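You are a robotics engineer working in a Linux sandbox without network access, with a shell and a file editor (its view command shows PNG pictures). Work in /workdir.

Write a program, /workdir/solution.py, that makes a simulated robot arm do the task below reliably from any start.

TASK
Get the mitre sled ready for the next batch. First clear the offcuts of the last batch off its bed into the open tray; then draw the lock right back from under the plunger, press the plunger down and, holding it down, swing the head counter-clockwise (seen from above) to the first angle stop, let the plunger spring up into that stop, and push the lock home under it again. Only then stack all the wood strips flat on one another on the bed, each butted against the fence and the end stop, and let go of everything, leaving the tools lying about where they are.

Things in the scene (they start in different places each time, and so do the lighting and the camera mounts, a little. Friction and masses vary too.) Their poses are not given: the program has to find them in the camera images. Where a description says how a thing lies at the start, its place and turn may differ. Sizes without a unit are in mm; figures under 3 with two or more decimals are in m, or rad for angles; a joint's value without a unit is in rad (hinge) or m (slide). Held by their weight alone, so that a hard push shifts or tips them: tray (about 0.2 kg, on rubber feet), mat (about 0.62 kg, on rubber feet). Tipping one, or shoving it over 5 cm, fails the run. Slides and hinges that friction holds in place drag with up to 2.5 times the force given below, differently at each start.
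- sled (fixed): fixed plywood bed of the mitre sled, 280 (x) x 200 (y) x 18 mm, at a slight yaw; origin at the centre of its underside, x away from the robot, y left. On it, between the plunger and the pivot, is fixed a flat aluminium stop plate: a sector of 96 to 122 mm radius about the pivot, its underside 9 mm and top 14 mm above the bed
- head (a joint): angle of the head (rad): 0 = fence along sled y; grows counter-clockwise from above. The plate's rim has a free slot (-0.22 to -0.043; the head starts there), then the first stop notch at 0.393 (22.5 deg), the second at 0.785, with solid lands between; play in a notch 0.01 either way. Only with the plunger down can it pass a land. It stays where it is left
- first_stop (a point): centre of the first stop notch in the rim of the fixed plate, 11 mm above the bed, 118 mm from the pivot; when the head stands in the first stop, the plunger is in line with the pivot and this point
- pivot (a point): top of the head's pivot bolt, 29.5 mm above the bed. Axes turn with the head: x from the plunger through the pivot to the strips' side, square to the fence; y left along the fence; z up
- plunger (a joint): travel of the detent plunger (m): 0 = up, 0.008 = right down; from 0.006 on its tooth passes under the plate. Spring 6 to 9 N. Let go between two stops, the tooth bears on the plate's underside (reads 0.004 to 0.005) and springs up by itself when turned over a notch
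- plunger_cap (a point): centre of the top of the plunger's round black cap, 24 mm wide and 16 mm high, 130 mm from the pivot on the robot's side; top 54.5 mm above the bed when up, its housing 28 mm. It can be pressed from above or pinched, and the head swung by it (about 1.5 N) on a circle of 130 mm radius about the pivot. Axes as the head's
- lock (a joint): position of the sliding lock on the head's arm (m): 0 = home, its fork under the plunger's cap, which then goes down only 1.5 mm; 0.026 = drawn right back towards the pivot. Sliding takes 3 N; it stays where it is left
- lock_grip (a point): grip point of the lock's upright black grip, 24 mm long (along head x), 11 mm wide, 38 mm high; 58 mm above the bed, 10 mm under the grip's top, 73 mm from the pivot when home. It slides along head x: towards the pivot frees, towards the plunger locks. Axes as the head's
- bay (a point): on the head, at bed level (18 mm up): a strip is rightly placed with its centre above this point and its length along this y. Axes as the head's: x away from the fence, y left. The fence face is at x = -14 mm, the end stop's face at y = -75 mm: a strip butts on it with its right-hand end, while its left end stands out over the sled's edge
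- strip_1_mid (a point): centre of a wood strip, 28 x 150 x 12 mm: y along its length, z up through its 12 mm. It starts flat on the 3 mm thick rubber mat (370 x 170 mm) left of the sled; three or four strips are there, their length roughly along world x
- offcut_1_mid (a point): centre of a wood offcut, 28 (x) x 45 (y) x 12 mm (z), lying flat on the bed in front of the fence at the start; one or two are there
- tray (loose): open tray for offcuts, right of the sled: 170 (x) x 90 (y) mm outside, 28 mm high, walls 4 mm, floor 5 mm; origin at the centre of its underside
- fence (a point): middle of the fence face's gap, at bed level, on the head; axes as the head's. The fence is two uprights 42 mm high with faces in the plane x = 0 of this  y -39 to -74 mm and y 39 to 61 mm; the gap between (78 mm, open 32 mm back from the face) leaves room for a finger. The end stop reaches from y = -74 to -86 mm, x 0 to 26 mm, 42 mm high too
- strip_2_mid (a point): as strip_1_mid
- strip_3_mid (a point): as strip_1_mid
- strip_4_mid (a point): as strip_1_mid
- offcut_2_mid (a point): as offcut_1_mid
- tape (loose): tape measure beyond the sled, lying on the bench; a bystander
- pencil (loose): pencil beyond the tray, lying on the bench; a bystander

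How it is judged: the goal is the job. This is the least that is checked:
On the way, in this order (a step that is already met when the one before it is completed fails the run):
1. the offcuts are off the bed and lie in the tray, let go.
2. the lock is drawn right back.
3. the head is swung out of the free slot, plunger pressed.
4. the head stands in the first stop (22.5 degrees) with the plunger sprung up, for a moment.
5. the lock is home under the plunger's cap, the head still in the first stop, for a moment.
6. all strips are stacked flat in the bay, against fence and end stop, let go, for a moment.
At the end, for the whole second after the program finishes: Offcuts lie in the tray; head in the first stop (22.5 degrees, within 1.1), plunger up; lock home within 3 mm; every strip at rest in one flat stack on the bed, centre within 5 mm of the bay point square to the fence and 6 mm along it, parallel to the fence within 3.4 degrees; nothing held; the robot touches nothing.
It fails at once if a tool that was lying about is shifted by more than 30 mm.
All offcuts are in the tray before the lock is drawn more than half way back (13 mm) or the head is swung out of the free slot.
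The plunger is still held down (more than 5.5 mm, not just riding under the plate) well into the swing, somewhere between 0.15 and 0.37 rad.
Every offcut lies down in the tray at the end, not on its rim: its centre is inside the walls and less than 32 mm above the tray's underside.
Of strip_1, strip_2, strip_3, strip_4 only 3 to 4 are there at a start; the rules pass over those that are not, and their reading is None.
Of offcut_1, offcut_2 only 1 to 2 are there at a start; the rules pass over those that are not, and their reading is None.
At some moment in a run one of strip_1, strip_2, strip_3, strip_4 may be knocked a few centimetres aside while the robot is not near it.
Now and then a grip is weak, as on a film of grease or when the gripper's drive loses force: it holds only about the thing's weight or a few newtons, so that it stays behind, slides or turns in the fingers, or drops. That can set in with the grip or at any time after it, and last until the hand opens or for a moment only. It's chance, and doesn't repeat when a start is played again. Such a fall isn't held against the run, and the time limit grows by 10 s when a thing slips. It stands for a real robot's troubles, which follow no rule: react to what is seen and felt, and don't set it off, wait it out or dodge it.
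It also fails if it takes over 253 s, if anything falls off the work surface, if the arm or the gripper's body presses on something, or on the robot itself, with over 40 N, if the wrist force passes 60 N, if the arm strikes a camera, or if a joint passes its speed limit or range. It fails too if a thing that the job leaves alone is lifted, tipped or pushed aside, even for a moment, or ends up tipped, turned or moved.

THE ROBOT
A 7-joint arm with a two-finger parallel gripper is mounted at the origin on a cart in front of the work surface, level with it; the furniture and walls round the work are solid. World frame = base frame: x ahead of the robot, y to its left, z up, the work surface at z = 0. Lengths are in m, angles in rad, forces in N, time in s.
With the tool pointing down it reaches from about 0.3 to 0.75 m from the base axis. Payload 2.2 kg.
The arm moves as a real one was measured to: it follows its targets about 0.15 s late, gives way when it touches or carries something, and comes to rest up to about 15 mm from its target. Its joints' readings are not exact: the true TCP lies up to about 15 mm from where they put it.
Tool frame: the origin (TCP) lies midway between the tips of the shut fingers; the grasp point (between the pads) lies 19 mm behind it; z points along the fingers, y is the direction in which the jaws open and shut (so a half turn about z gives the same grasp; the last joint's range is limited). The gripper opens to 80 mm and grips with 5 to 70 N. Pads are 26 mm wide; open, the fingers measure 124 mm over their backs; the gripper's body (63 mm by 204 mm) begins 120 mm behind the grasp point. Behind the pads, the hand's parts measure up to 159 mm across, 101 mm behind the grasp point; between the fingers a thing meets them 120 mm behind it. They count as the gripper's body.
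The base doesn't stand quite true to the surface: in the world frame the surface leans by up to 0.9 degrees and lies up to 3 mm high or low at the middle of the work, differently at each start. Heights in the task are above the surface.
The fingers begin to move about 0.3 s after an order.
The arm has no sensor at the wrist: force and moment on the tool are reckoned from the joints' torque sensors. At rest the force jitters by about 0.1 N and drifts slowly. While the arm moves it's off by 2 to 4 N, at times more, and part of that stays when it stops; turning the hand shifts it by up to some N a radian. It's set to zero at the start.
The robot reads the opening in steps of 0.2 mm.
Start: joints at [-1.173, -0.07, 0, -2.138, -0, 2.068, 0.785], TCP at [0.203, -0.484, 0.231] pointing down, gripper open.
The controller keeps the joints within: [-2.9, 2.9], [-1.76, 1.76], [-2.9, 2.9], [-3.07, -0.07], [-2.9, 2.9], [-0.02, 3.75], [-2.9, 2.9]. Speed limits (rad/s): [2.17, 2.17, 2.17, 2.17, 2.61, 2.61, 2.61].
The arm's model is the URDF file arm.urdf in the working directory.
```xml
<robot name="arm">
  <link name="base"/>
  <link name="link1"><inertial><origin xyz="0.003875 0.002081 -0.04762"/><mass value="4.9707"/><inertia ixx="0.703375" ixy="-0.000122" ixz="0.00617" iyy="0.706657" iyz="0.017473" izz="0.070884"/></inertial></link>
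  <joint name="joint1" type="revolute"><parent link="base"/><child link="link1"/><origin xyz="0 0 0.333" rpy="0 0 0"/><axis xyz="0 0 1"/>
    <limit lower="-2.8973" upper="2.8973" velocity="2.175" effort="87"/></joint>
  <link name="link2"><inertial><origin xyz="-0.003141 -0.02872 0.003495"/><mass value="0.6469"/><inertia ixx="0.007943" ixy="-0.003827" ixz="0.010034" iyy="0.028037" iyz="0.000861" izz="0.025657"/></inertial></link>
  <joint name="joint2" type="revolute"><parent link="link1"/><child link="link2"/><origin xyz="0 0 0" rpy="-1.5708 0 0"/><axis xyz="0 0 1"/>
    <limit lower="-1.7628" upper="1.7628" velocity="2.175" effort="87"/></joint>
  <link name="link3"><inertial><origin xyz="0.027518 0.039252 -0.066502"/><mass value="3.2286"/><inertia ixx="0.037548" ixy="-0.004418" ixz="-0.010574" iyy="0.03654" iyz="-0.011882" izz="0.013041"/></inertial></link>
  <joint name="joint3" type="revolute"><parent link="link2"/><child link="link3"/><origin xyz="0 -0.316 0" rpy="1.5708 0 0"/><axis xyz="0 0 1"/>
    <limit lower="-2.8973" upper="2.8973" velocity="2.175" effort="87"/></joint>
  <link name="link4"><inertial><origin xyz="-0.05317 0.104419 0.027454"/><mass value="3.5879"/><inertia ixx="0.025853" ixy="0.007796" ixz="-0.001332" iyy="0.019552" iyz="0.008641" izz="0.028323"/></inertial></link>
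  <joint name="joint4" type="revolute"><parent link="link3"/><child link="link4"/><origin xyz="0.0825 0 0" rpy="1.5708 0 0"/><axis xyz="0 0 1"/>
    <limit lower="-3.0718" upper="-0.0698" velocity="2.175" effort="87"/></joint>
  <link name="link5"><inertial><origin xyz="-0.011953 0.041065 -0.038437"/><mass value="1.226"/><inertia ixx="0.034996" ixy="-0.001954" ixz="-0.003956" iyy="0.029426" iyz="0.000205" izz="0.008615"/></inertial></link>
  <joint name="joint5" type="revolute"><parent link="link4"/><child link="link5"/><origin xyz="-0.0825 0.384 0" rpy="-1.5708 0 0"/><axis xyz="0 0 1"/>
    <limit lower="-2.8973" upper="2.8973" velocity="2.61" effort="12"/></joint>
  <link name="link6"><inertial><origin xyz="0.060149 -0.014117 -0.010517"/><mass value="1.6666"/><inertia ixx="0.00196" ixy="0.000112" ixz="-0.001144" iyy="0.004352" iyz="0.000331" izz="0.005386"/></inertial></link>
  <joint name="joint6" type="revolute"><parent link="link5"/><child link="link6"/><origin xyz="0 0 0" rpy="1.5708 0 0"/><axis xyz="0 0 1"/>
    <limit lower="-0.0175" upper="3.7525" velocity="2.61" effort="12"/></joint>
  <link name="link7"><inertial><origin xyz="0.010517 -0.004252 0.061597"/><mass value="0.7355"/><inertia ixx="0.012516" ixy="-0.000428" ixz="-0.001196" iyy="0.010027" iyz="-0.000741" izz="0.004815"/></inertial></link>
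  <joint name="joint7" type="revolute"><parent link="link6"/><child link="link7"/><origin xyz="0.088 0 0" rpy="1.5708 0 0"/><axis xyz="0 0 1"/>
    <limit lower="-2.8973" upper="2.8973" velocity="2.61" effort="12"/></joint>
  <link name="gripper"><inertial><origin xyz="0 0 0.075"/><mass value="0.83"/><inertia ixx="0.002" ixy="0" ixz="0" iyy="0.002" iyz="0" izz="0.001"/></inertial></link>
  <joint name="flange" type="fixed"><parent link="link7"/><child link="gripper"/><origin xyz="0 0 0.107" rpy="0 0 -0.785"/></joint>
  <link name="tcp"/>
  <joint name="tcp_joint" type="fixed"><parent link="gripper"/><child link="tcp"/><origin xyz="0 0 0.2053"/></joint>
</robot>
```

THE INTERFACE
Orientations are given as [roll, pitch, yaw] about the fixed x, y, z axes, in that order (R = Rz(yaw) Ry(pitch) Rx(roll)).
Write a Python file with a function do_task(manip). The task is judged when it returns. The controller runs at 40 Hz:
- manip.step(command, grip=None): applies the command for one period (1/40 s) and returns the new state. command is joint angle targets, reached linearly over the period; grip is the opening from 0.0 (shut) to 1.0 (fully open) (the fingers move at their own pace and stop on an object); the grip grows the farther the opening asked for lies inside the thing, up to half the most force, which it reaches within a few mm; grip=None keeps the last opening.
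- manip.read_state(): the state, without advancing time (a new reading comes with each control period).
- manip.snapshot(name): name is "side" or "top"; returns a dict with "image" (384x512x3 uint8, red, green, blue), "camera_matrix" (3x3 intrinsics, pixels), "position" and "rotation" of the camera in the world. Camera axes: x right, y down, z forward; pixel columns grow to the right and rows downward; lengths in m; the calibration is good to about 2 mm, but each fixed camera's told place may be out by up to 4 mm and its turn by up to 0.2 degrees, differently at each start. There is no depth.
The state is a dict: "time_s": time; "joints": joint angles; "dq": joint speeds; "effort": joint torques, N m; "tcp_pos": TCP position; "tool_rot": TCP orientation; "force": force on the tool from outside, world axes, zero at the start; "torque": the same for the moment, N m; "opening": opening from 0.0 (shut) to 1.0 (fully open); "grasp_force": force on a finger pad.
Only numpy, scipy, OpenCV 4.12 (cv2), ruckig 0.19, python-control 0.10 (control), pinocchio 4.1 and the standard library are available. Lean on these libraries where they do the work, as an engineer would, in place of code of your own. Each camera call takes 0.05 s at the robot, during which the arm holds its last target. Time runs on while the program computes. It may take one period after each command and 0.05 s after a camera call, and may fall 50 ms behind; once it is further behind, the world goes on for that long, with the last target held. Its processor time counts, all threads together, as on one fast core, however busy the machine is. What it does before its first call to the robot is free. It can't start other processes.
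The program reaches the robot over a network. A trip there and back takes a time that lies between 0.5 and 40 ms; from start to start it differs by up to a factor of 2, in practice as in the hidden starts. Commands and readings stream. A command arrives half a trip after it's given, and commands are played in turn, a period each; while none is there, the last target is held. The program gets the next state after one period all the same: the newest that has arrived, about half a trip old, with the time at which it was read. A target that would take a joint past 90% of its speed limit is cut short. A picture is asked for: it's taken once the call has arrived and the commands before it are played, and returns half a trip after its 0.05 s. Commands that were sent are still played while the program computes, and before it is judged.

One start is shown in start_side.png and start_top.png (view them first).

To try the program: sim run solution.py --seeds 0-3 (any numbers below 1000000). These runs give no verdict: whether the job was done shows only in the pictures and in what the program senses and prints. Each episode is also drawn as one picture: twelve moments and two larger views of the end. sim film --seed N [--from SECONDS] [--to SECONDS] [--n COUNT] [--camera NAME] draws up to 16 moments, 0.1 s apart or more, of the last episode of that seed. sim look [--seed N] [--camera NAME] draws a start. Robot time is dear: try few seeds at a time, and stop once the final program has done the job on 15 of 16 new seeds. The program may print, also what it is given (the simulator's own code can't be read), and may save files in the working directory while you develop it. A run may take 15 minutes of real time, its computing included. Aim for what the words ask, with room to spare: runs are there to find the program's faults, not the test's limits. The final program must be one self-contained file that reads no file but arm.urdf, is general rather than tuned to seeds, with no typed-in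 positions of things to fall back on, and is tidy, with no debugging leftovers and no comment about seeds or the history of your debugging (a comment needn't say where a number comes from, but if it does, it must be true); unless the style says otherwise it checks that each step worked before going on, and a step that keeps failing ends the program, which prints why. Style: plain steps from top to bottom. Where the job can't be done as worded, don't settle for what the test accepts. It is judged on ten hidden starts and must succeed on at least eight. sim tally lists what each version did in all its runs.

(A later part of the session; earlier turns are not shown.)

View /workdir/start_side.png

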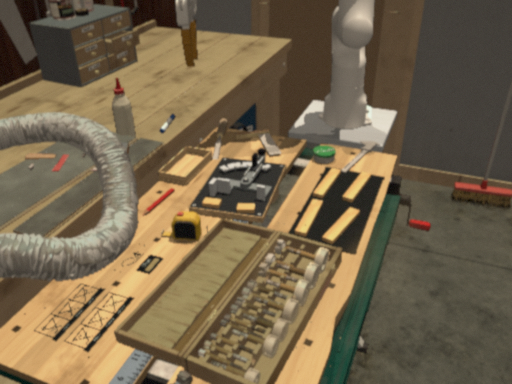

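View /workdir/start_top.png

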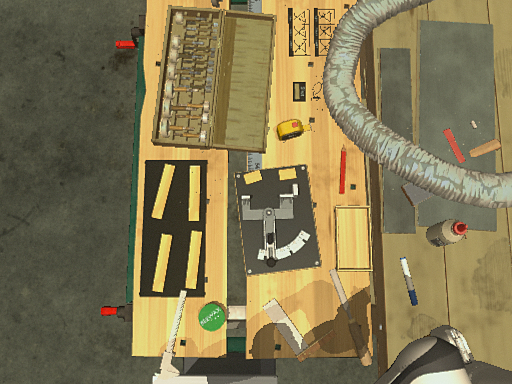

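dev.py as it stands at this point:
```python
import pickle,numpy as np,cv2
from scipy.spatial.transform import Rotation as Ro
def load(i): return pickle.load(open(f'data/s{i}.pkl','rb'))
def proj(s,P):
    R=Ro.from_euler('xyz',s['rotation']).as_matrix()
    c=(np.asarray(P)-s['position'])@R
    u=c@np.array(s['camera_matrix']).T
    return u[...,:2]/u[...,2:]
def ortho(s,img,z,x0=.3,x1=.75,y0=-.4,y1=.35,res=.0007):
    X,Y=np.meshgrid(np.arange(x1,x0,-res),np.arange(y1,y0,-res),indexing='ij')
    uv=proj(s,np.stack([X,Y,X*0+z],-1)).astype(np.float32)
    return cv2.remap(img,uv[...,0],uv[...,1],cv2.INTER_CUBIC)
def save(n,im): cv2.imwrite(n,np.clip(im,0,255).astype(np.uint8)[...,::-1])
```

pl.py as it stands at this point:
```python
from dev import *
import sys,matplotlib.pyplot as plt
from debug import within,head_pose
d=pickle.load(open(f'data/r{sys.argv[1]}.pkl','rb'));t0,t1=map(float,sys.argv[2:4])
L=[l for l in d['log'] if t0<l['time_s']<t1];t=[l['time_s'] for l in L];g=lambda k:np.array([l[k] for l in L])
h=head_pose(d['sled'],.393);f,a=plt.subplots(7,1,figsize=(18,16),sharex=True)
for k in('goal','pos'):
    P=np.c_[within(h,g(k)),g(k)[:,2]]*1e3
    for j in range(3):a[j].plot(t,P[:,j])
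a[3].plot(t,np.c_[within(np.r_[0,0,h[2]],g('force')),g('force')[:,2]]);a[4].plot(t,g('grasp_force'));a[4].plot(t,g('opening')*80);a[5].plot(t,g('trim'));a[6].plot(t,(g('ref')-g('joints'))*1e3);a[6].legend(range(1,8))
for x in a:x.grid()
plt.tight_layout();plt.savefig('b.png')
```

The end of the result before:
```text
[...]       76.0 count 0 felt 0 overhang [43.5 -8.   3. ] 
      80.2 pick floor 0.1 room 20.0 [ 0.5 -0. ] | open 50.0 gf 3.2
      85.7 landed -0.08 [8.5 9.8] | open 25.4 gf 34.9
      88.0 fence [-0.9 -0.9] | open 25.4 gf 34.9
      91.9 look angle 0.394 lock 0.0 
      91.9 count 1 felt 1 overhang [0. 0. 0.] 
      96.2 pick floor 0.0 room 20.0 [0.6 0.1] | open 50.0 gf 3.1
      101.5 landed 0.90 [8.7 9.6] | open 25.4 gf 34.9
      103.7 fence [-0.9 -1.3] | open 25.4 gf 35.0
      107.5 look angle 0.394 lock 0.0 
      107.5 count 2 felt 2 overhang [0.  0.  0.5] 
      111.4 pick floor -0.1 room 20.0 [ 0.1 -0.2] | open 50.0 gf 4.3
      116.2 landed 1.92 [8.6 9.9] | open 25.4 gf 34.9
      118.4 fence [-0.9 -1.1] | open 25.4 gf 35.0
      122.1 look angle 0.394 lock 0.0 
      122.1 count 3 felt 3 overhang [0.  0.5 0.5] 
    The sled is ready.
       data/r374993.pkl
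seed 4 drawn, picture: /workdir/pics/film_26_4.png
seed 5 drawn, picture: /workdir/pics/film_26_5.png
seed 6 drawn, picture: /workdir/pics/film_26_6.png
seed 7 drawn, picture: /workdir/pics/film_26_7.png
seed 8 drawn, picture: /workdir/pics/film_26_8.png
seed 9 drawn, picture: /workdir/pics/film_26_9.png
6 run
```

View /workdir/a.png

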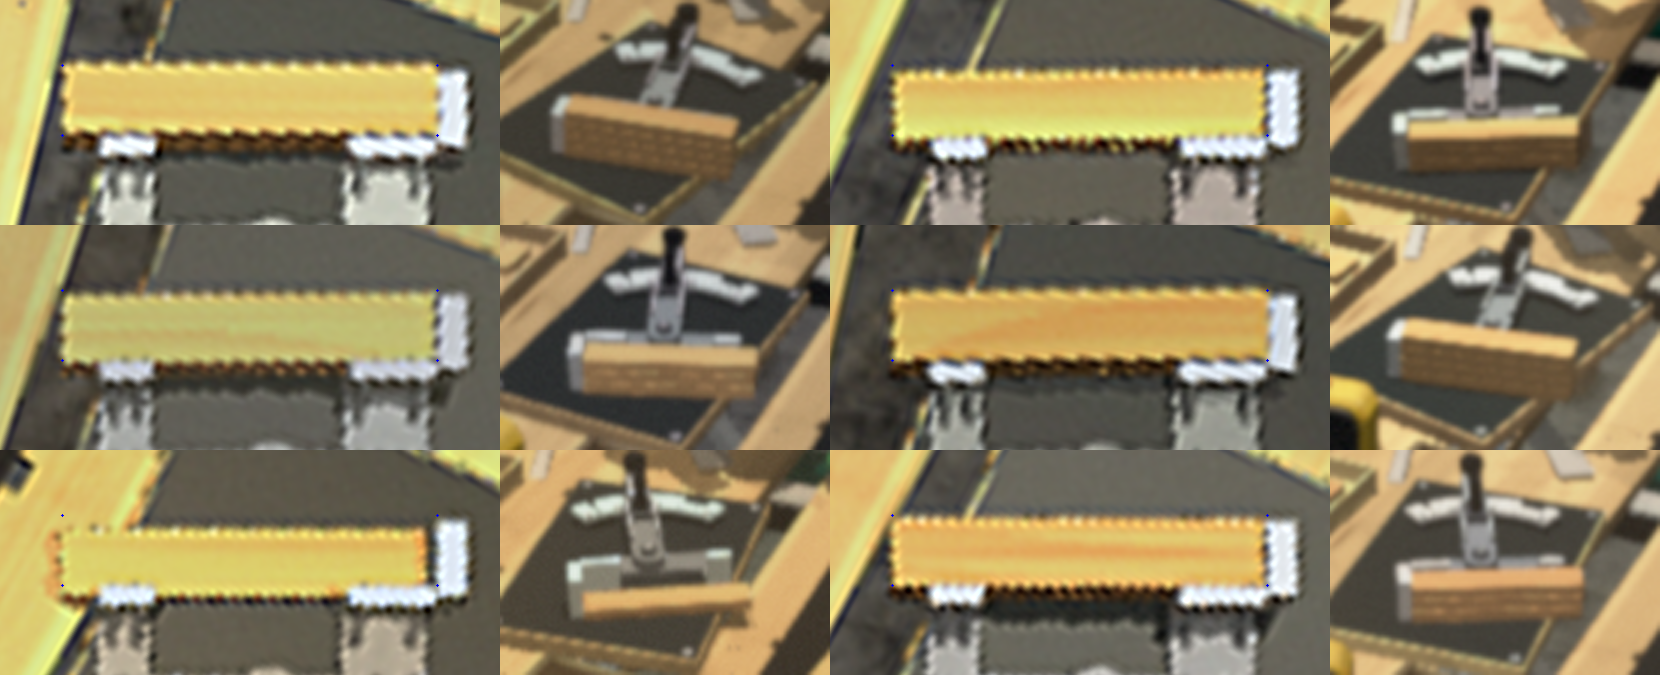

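```bash
cd /workdir; python3 -c "
from dev import *
o=[]
for n,ix in((388221,(0,4,5)),(370789,(0,1,4))):
    d=pickle.load(open(f'data/r{n}.pkl','rb'))
    o.append(np.hstack([cv2.resize(d['pics'][i].astype(np.float32)[110:384,70:330],None,fx=2.4,fy=2.4,interpolation=cv2.INTER_CUBIC) for i in ix]))
save('a.png',np.vstack(o))"; awk '/^seed 6: /,/^seed 7: /' o_4-9.txt | grep -e pieces -e grip;  awk '/^seed 8: /,/^seed 9: /' o_4-9.txt | grep -e pieces -e grip -e calib| head -16; python3 pl.py 388221 68 86
```

View /workdir/a.png

View /workdir/b.png

```text
       pieces [(0.97, [0.434, 0.0584, 0.0301]), (0.98, [0.4373, 0.1588, 0.1207]), (0.98, [0.6169, 0.0647, -0.0681]), (0.98, [0.6268, 0.1625, 0.1716])]
       pieces [(0.98, [0.6722, -0.2031, 1.1228])]
      28.5 grip | open 42.2 gf 35.0
       pieces [(0.95, [0.4721, -0.3546, -0.0855])]
      39.1 grip | open 8.9 gf 35.0
      39.1 lock gripped [-71.6  -0.2] | open 8.9 gf 35.0
      59.6 grip | open 8.9 gf 34.9
      59.6 lock gripped [-48.5  -1.7] | open 8.9 gf 34.9
       pieces [(0.97, [0.4341, 0.0584, 0.0305]), (0.98, [0.4372, 0.1588, 0.1211]), (0.98, [0.617, 0.0647, -0.0663])]
      70.8 grip | open 27.7 gf 1.1
       pieces [(0.97, [0.434, 0.0584, 0.0301]), (0.98, [0.4369, 0.1579, 0.0914]), (0.98, [0.6171, 0.0647, -0.0683])]
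      80.6 grip | open 24.0 gf 35.0
       pieces [(0.97, [0.4341, 0.0584, 0.03]), (0.98, [0.4369, 0.1579, 0.0911])]
      96.4 grip | open 24.2 gf 35.0
       pieces [(0.98, [0.4341, 0.0584, 0.0297])]
      112.5 grip | open 24.2 gf 35.0
       pieces []
       pieces [(0.99, [0.4324, 0.1542, 0.1401]), (0.99, [0.6187, 0.0918, -0.1166]), (0.99, [0.4509, 0.0849, 0.0524]), (0.99, [0.6199, 0.1587, -0.0197])]
       calib [-0. -0. -1.] miss 3.7 [-2.   0.3 -3.7]
       calib [ 0.13 -0.99 -0.  ] miss -3.6 [-2.5  3.7 -3. ]
       calib [-0. -0. -1.] miss 0.8 [-1.6  4.5 -3.8]
       calib [0.99 0.13 0.  ] miss -6.0 [-7.7  4.4 -3.7]
       pieces [(0.99, [0.6714, -0.1534, -1.3648])]
      29.0 grip | open 42.2 gf 35.0
       pieces [(0.96, [0.4736, -0.3535, -0.059])]
      39.6 grip | open 8.3 gf 35.0
      39.6 lock gripped [-72.9  -0.5] | open 8.3 gf 35.0
      61.9 grip | open 8.3 gf 35.0
      61.9 lock gripped [-46.9  -0.7] | open 8.3 gf 35.0
       pieces [(0.99, [0.4324, 0.1543, 0.1403]), (0.99, [0.6187, 0.0918, -0.1147]), (0.99, [0.4511, 0.0849, 0.0511])]
      72.7 grip | open 24.2 gf 35.0
       pieces [(0.99, [0.6187, 0.0918, -0.1176]), (0.99, [0.4512, 0.0849, 0.0511])]
      87.8 grip | open 0.4 gf 0.0
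```

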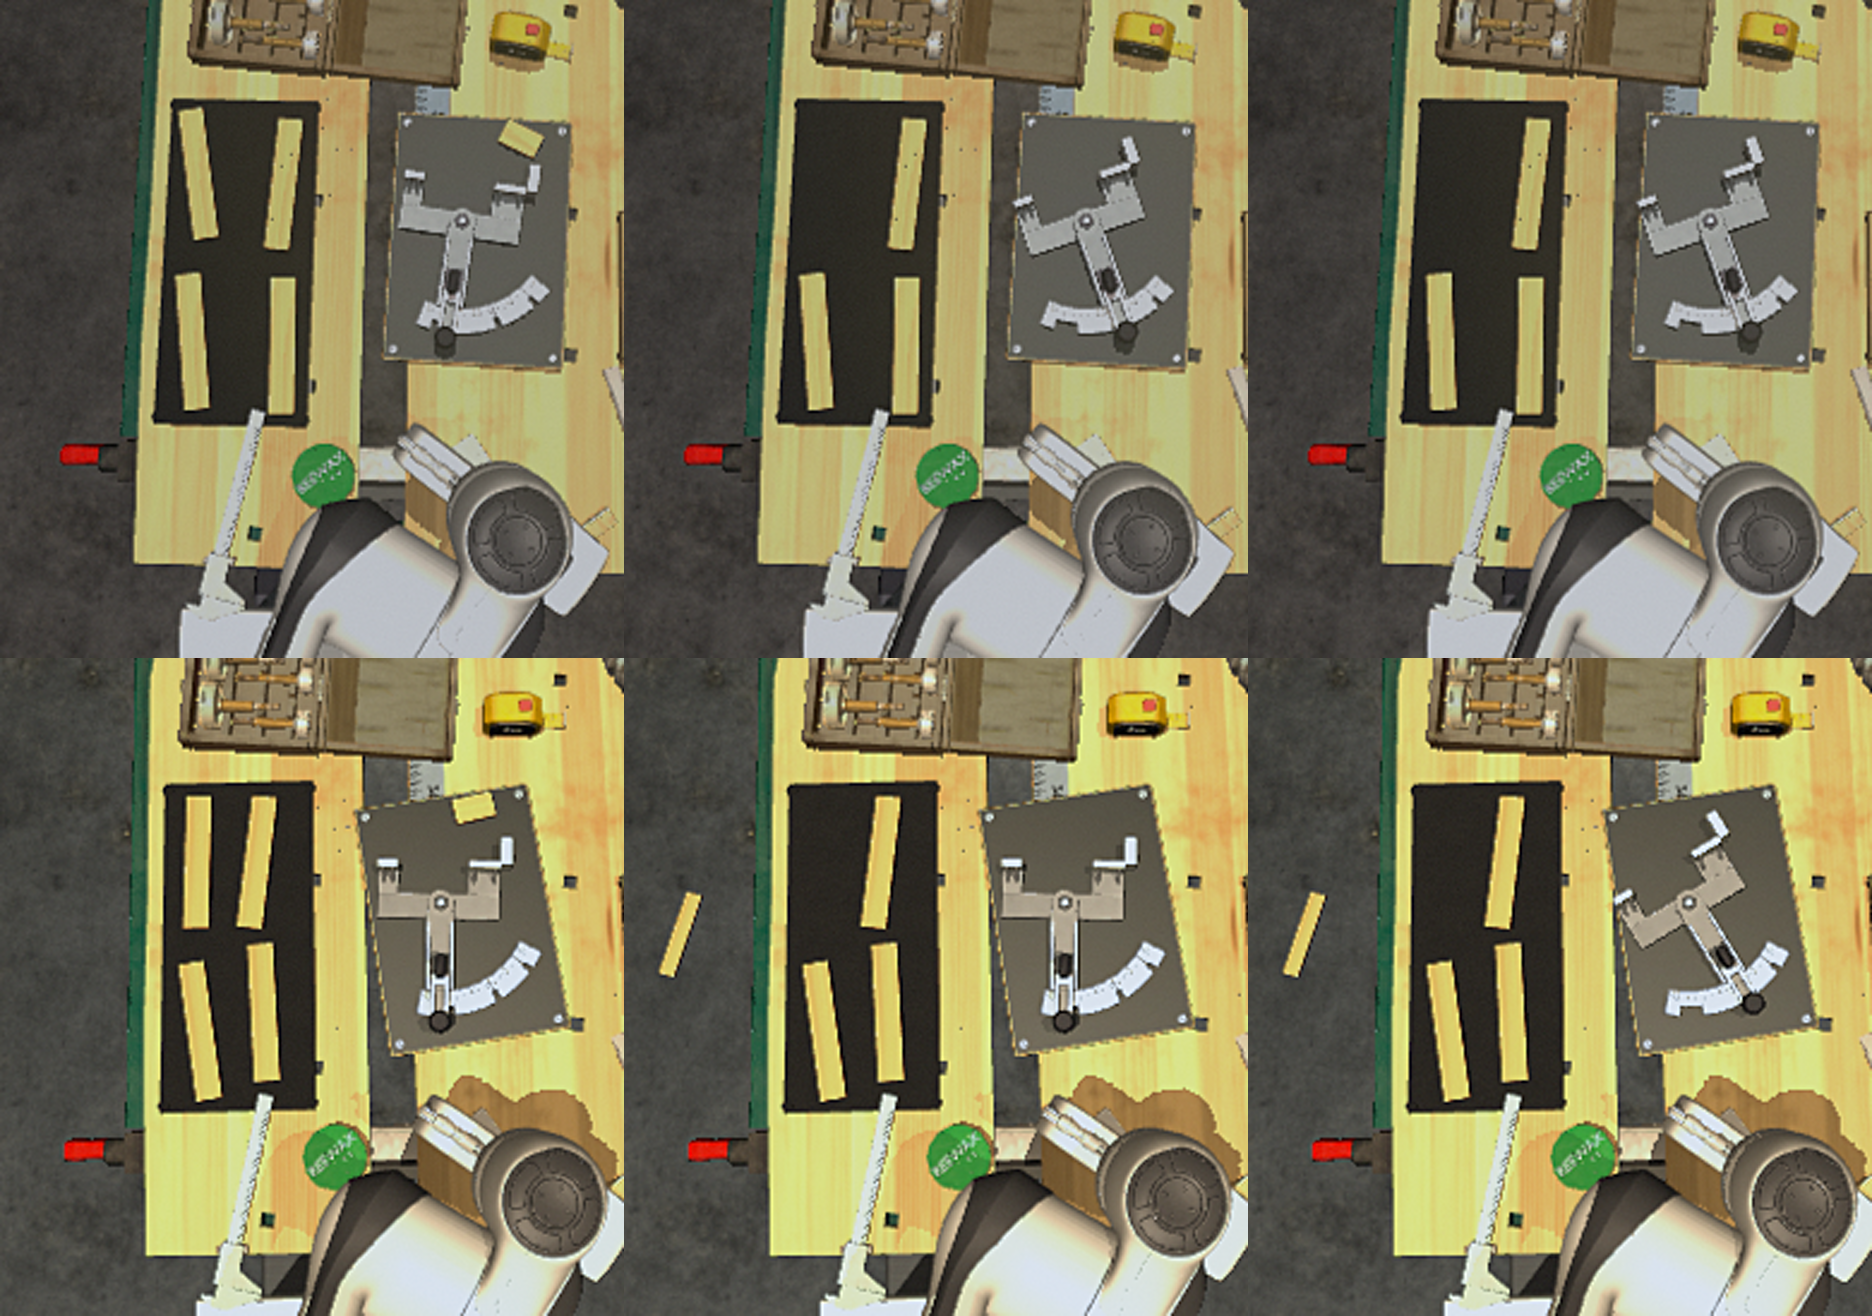

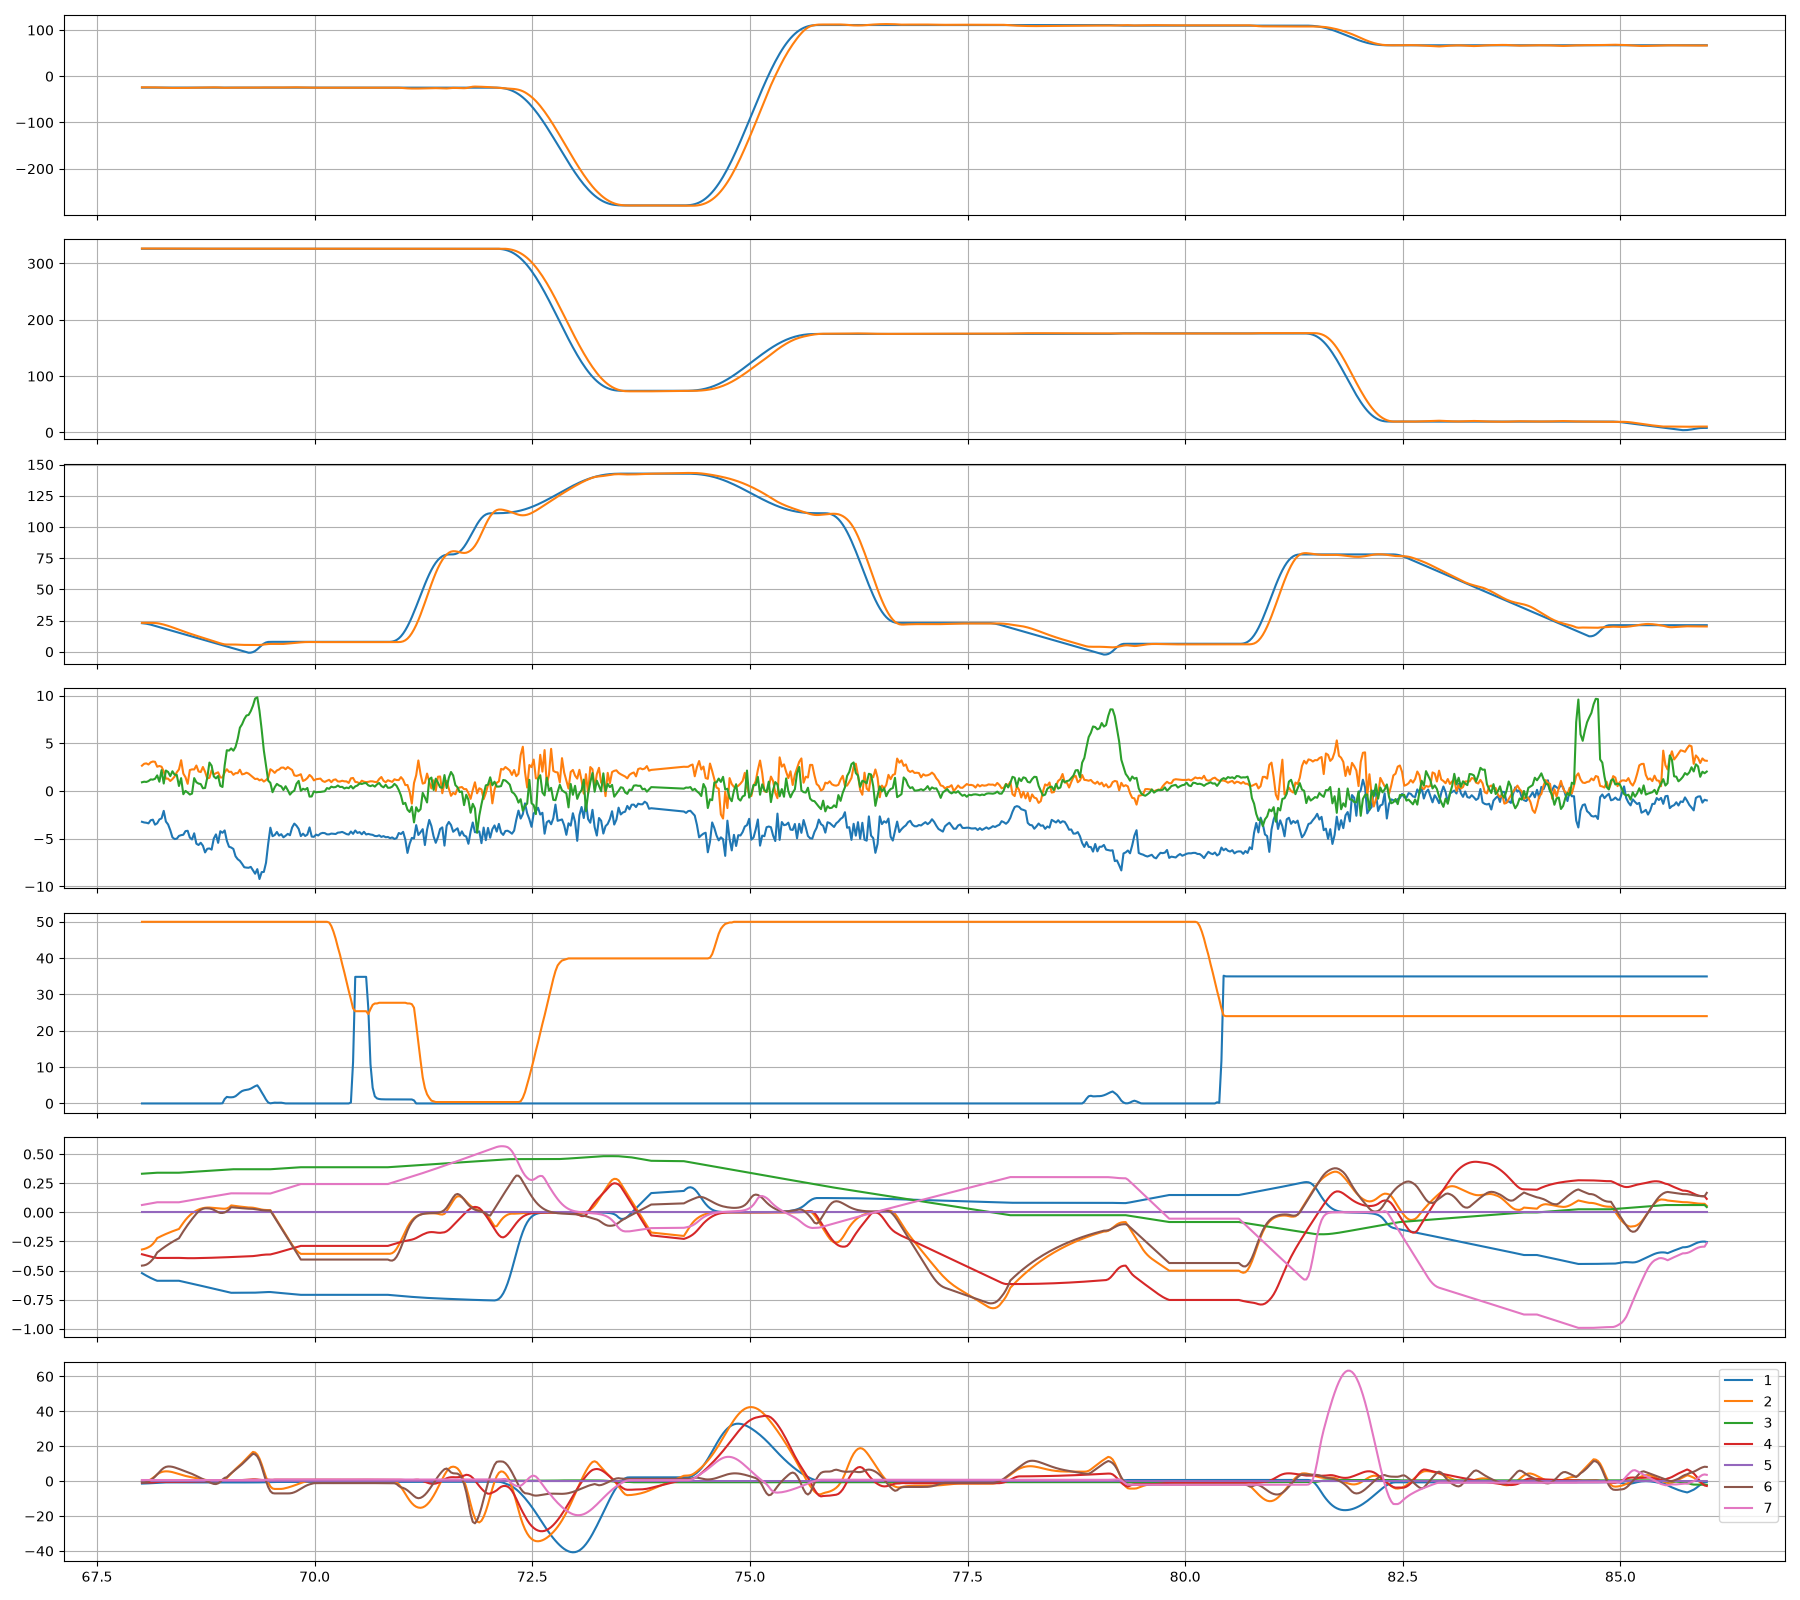

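```bash
cd /workdir; sim tally; python3 - <<'E'
from dev import *
import glob
for f in sorted(glob.glob('data/r*.pkl')):
    d=pickle.load(open(f,'rb'));o=[ortho(d['top'],p.astype(np.float32),.01,x0=.35,y0=.04,y1=.2,res=.002) for p in d['pics'][:7]]
    print(f,[int((np.abs(a-b).max(2)>50).sum()) for a,b in zip(o,o[1:])])
E
sim film --seed 8 --from 22 --to 37 --n 16 --camera top
```

View /workdir/pics/film_16_1.png

```text
version 1, grab.py: 8 runs, on seeds 0-7; peak wrist force 0 N, highest fall 0 mm, largest shift of a thing to be left alone 1 mm
version 2, ex1.py: 1 runs, on seeds 0; peak wrist force 1 N, highest fall 0 mm, largest shift of a thing to be left alone 0 mm
version 3, ex2.py: 2 runs, on seeds 1-2; peak wrist force 13 N, highest fall 575 mm, largest shift of a thing to be left alone 1 mm
version 4, debug.py: 1 runs, on seeds 0; peak wrist force 22 N, highest fall 0 mm, largest shift of a thing to be left alone 0 mm
version 5, debug.py: 4 runs, on seeds 1-4; peak wrist force 21 N, highest fall 575 mm, largest shift of a thing to be left alone 1 mm
version 6, ex3.py: 1 runs, on seeds 3; peak wrist force 21 N, highest fall 0 mm, largest shift of a thing to be left alone 0 mm
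version 7, debug.py: 3 runs, on seeds 1-3; peak wrist force 22 N, highest fall 575 mm, largest shift of a thing to be left alone 1 mm
version 8, debug.py: 6 runs, on seeds 4-9; peak wrist force 22 N, highest fall 702 mm, largest shift of a thing to be left alone 1 mm
The program as it stands hasn't run.
data/r365051.pkl [0, 0, 2265, 0, 0, 1119]
data/r368494.pkl [2713, 0, 0, 0, 1138, 1086]
data/r369939.pkl [0, 0, 2433, 0, 1158, 603]
data/r370789.pkl [1139, 0, 0, 0, 1133, 0]
data/r374993.pkl [0, 1106, 0, 0, 1112, 1116]
data/r381350.pkl [1221, 0, 0, 0, 0, 1145]
data/r387196.pkl [0, 0, 1117, 0, 0, 1157]
data/r388221.pkl [1111, 0, 0, 0, 159, 1097]
data/r402888.pkl [0, 0, 0, 0, 0, 183]
data/r406050.pkl [0, 1141, 0, 0, 0, 1146]
picture: /workdir/pics/part_0_8.png
```

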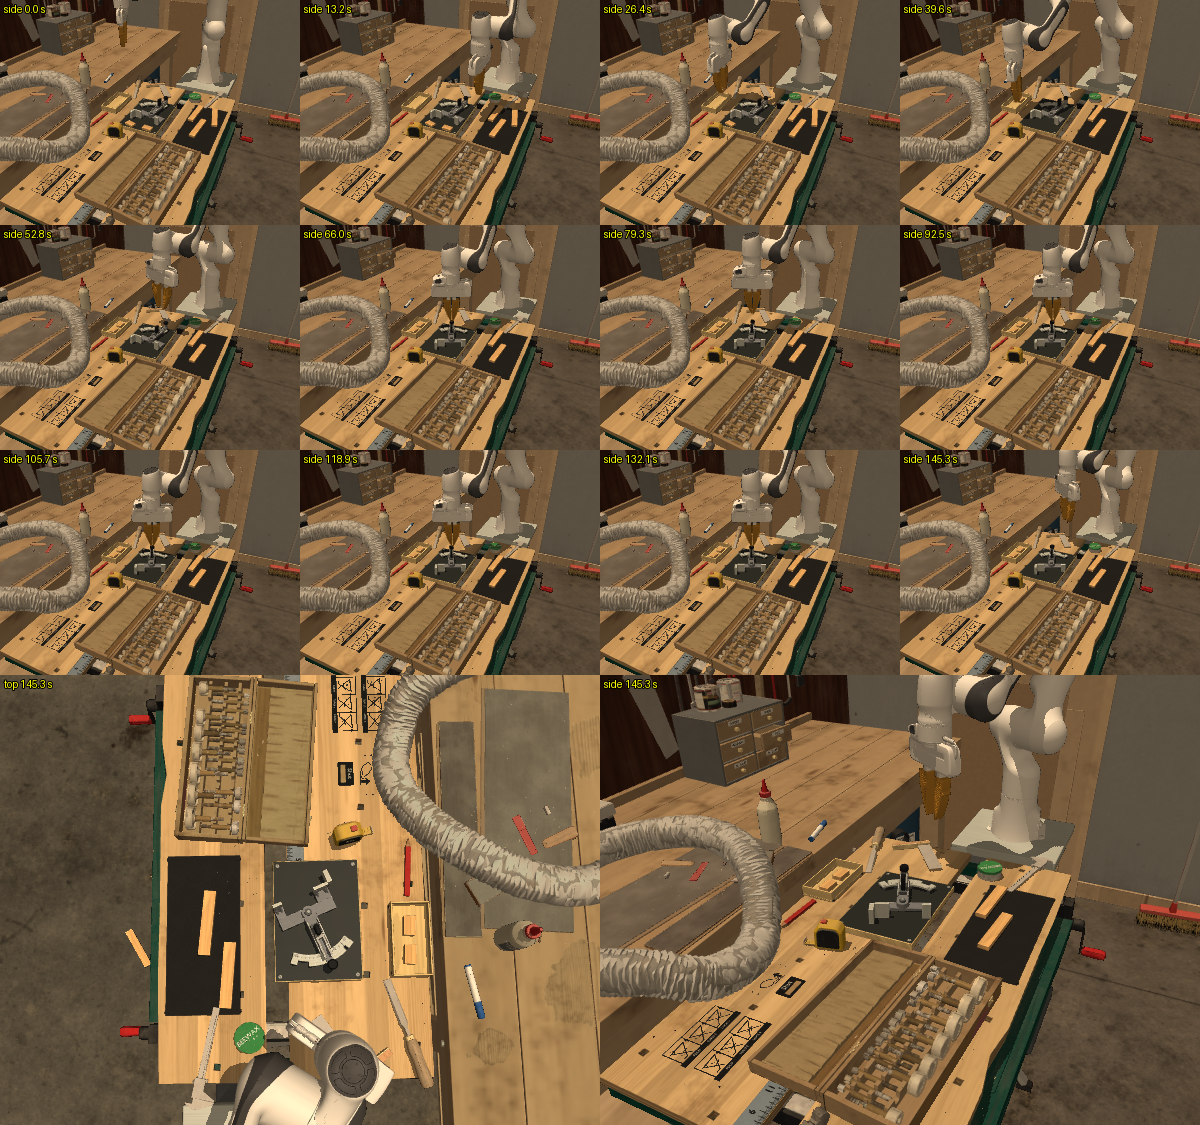

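View /workdir/pics/part_0_8.png

```bash
cd /workdir; sim film --seed 6 --from 4 --to 36 --n 16 --camera top; for s in 4 5 7 9; do echo $s; awk "/^seed $s: /,/pkl/" o_4-9.txt | grep pieces | grep '\[0.[3-7][0-9]*, 0.[012]' | head -2; done; cp $(ls -t pics/part*_6.png | head -1) c.png
```

View /workdir/c.png

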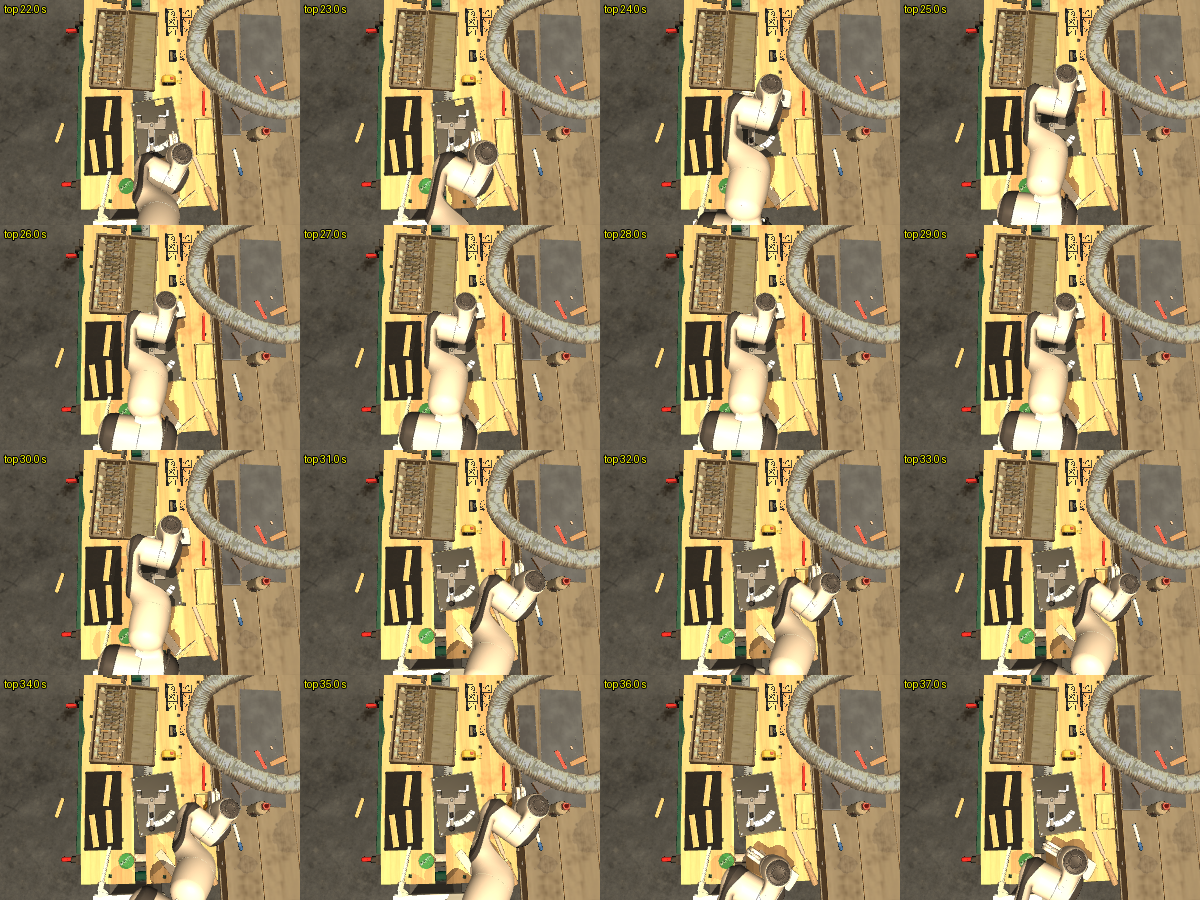

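```text
picture: /workdir/pics/part_1_6.png
4
       pieces [(0.99, [0.4268, 0.1395, -0.1034]), (0.99, [0.4443, 0.0647, 0.0154]), (0.99, [0.6227, 0.0665, -0.0527]), (0.98, [0.6212, 0.1725, -0.0574])]
       pieces [(0.99, [0.427, 0.1395, -0.1032]), (0.99, [0.4444, 0.0648, 0.0161]), (0.99, [0.6228, 0.0666, -0.0531]), (0.98, [0.6212, 0.1725, -0.0574])]
5
       pieces [(0.98, [0.4475, 0.063, 0.0487]), (0.98, [0.4466, 0.1442, 0.0704]), (0.98, [0.6188, 0.0814, 0.1044])]
       pieces [(0.98, [0.6187, 0.0815, 0.1057]), (0.94, [0.4655, 0.0967, 0.0661]), (0.97, [0.4475, 0.0629, 0.051])]
7
       pieces [(1.0, [0.4359, 0.1585, -0.0707]), (0.99, [0.4379, 0.0627, -0.0223]), (0.99, [0.6202, 0.1246, -0.077]), (0.98, [0.6282, 0.0547, 0.0032])]
       pieces [(0.99, [0.4368, 0.0624, -0.0391]), (0.97, [0.5747, 0.0214, -0.0799]), (0.99, [0.4359, 0.1585, -0.0704]), (1.0, [0.6202, 0.1246, -0.0771])]
9
       pieces [(0.99, [0.4425, 0.0638, 0.0103]), (0.99, [0.6197, 0.1572, 0.0397]), (0.99, [0.6271, 0.0778, 0.1403])]
       pieces [(0.99, [0.4423, 0.0765, 0.159]), (0.99, [0.6198, 0.1572, 0.0397]), (0.99, [0.6271, 0.0778, 0.1416])]
```

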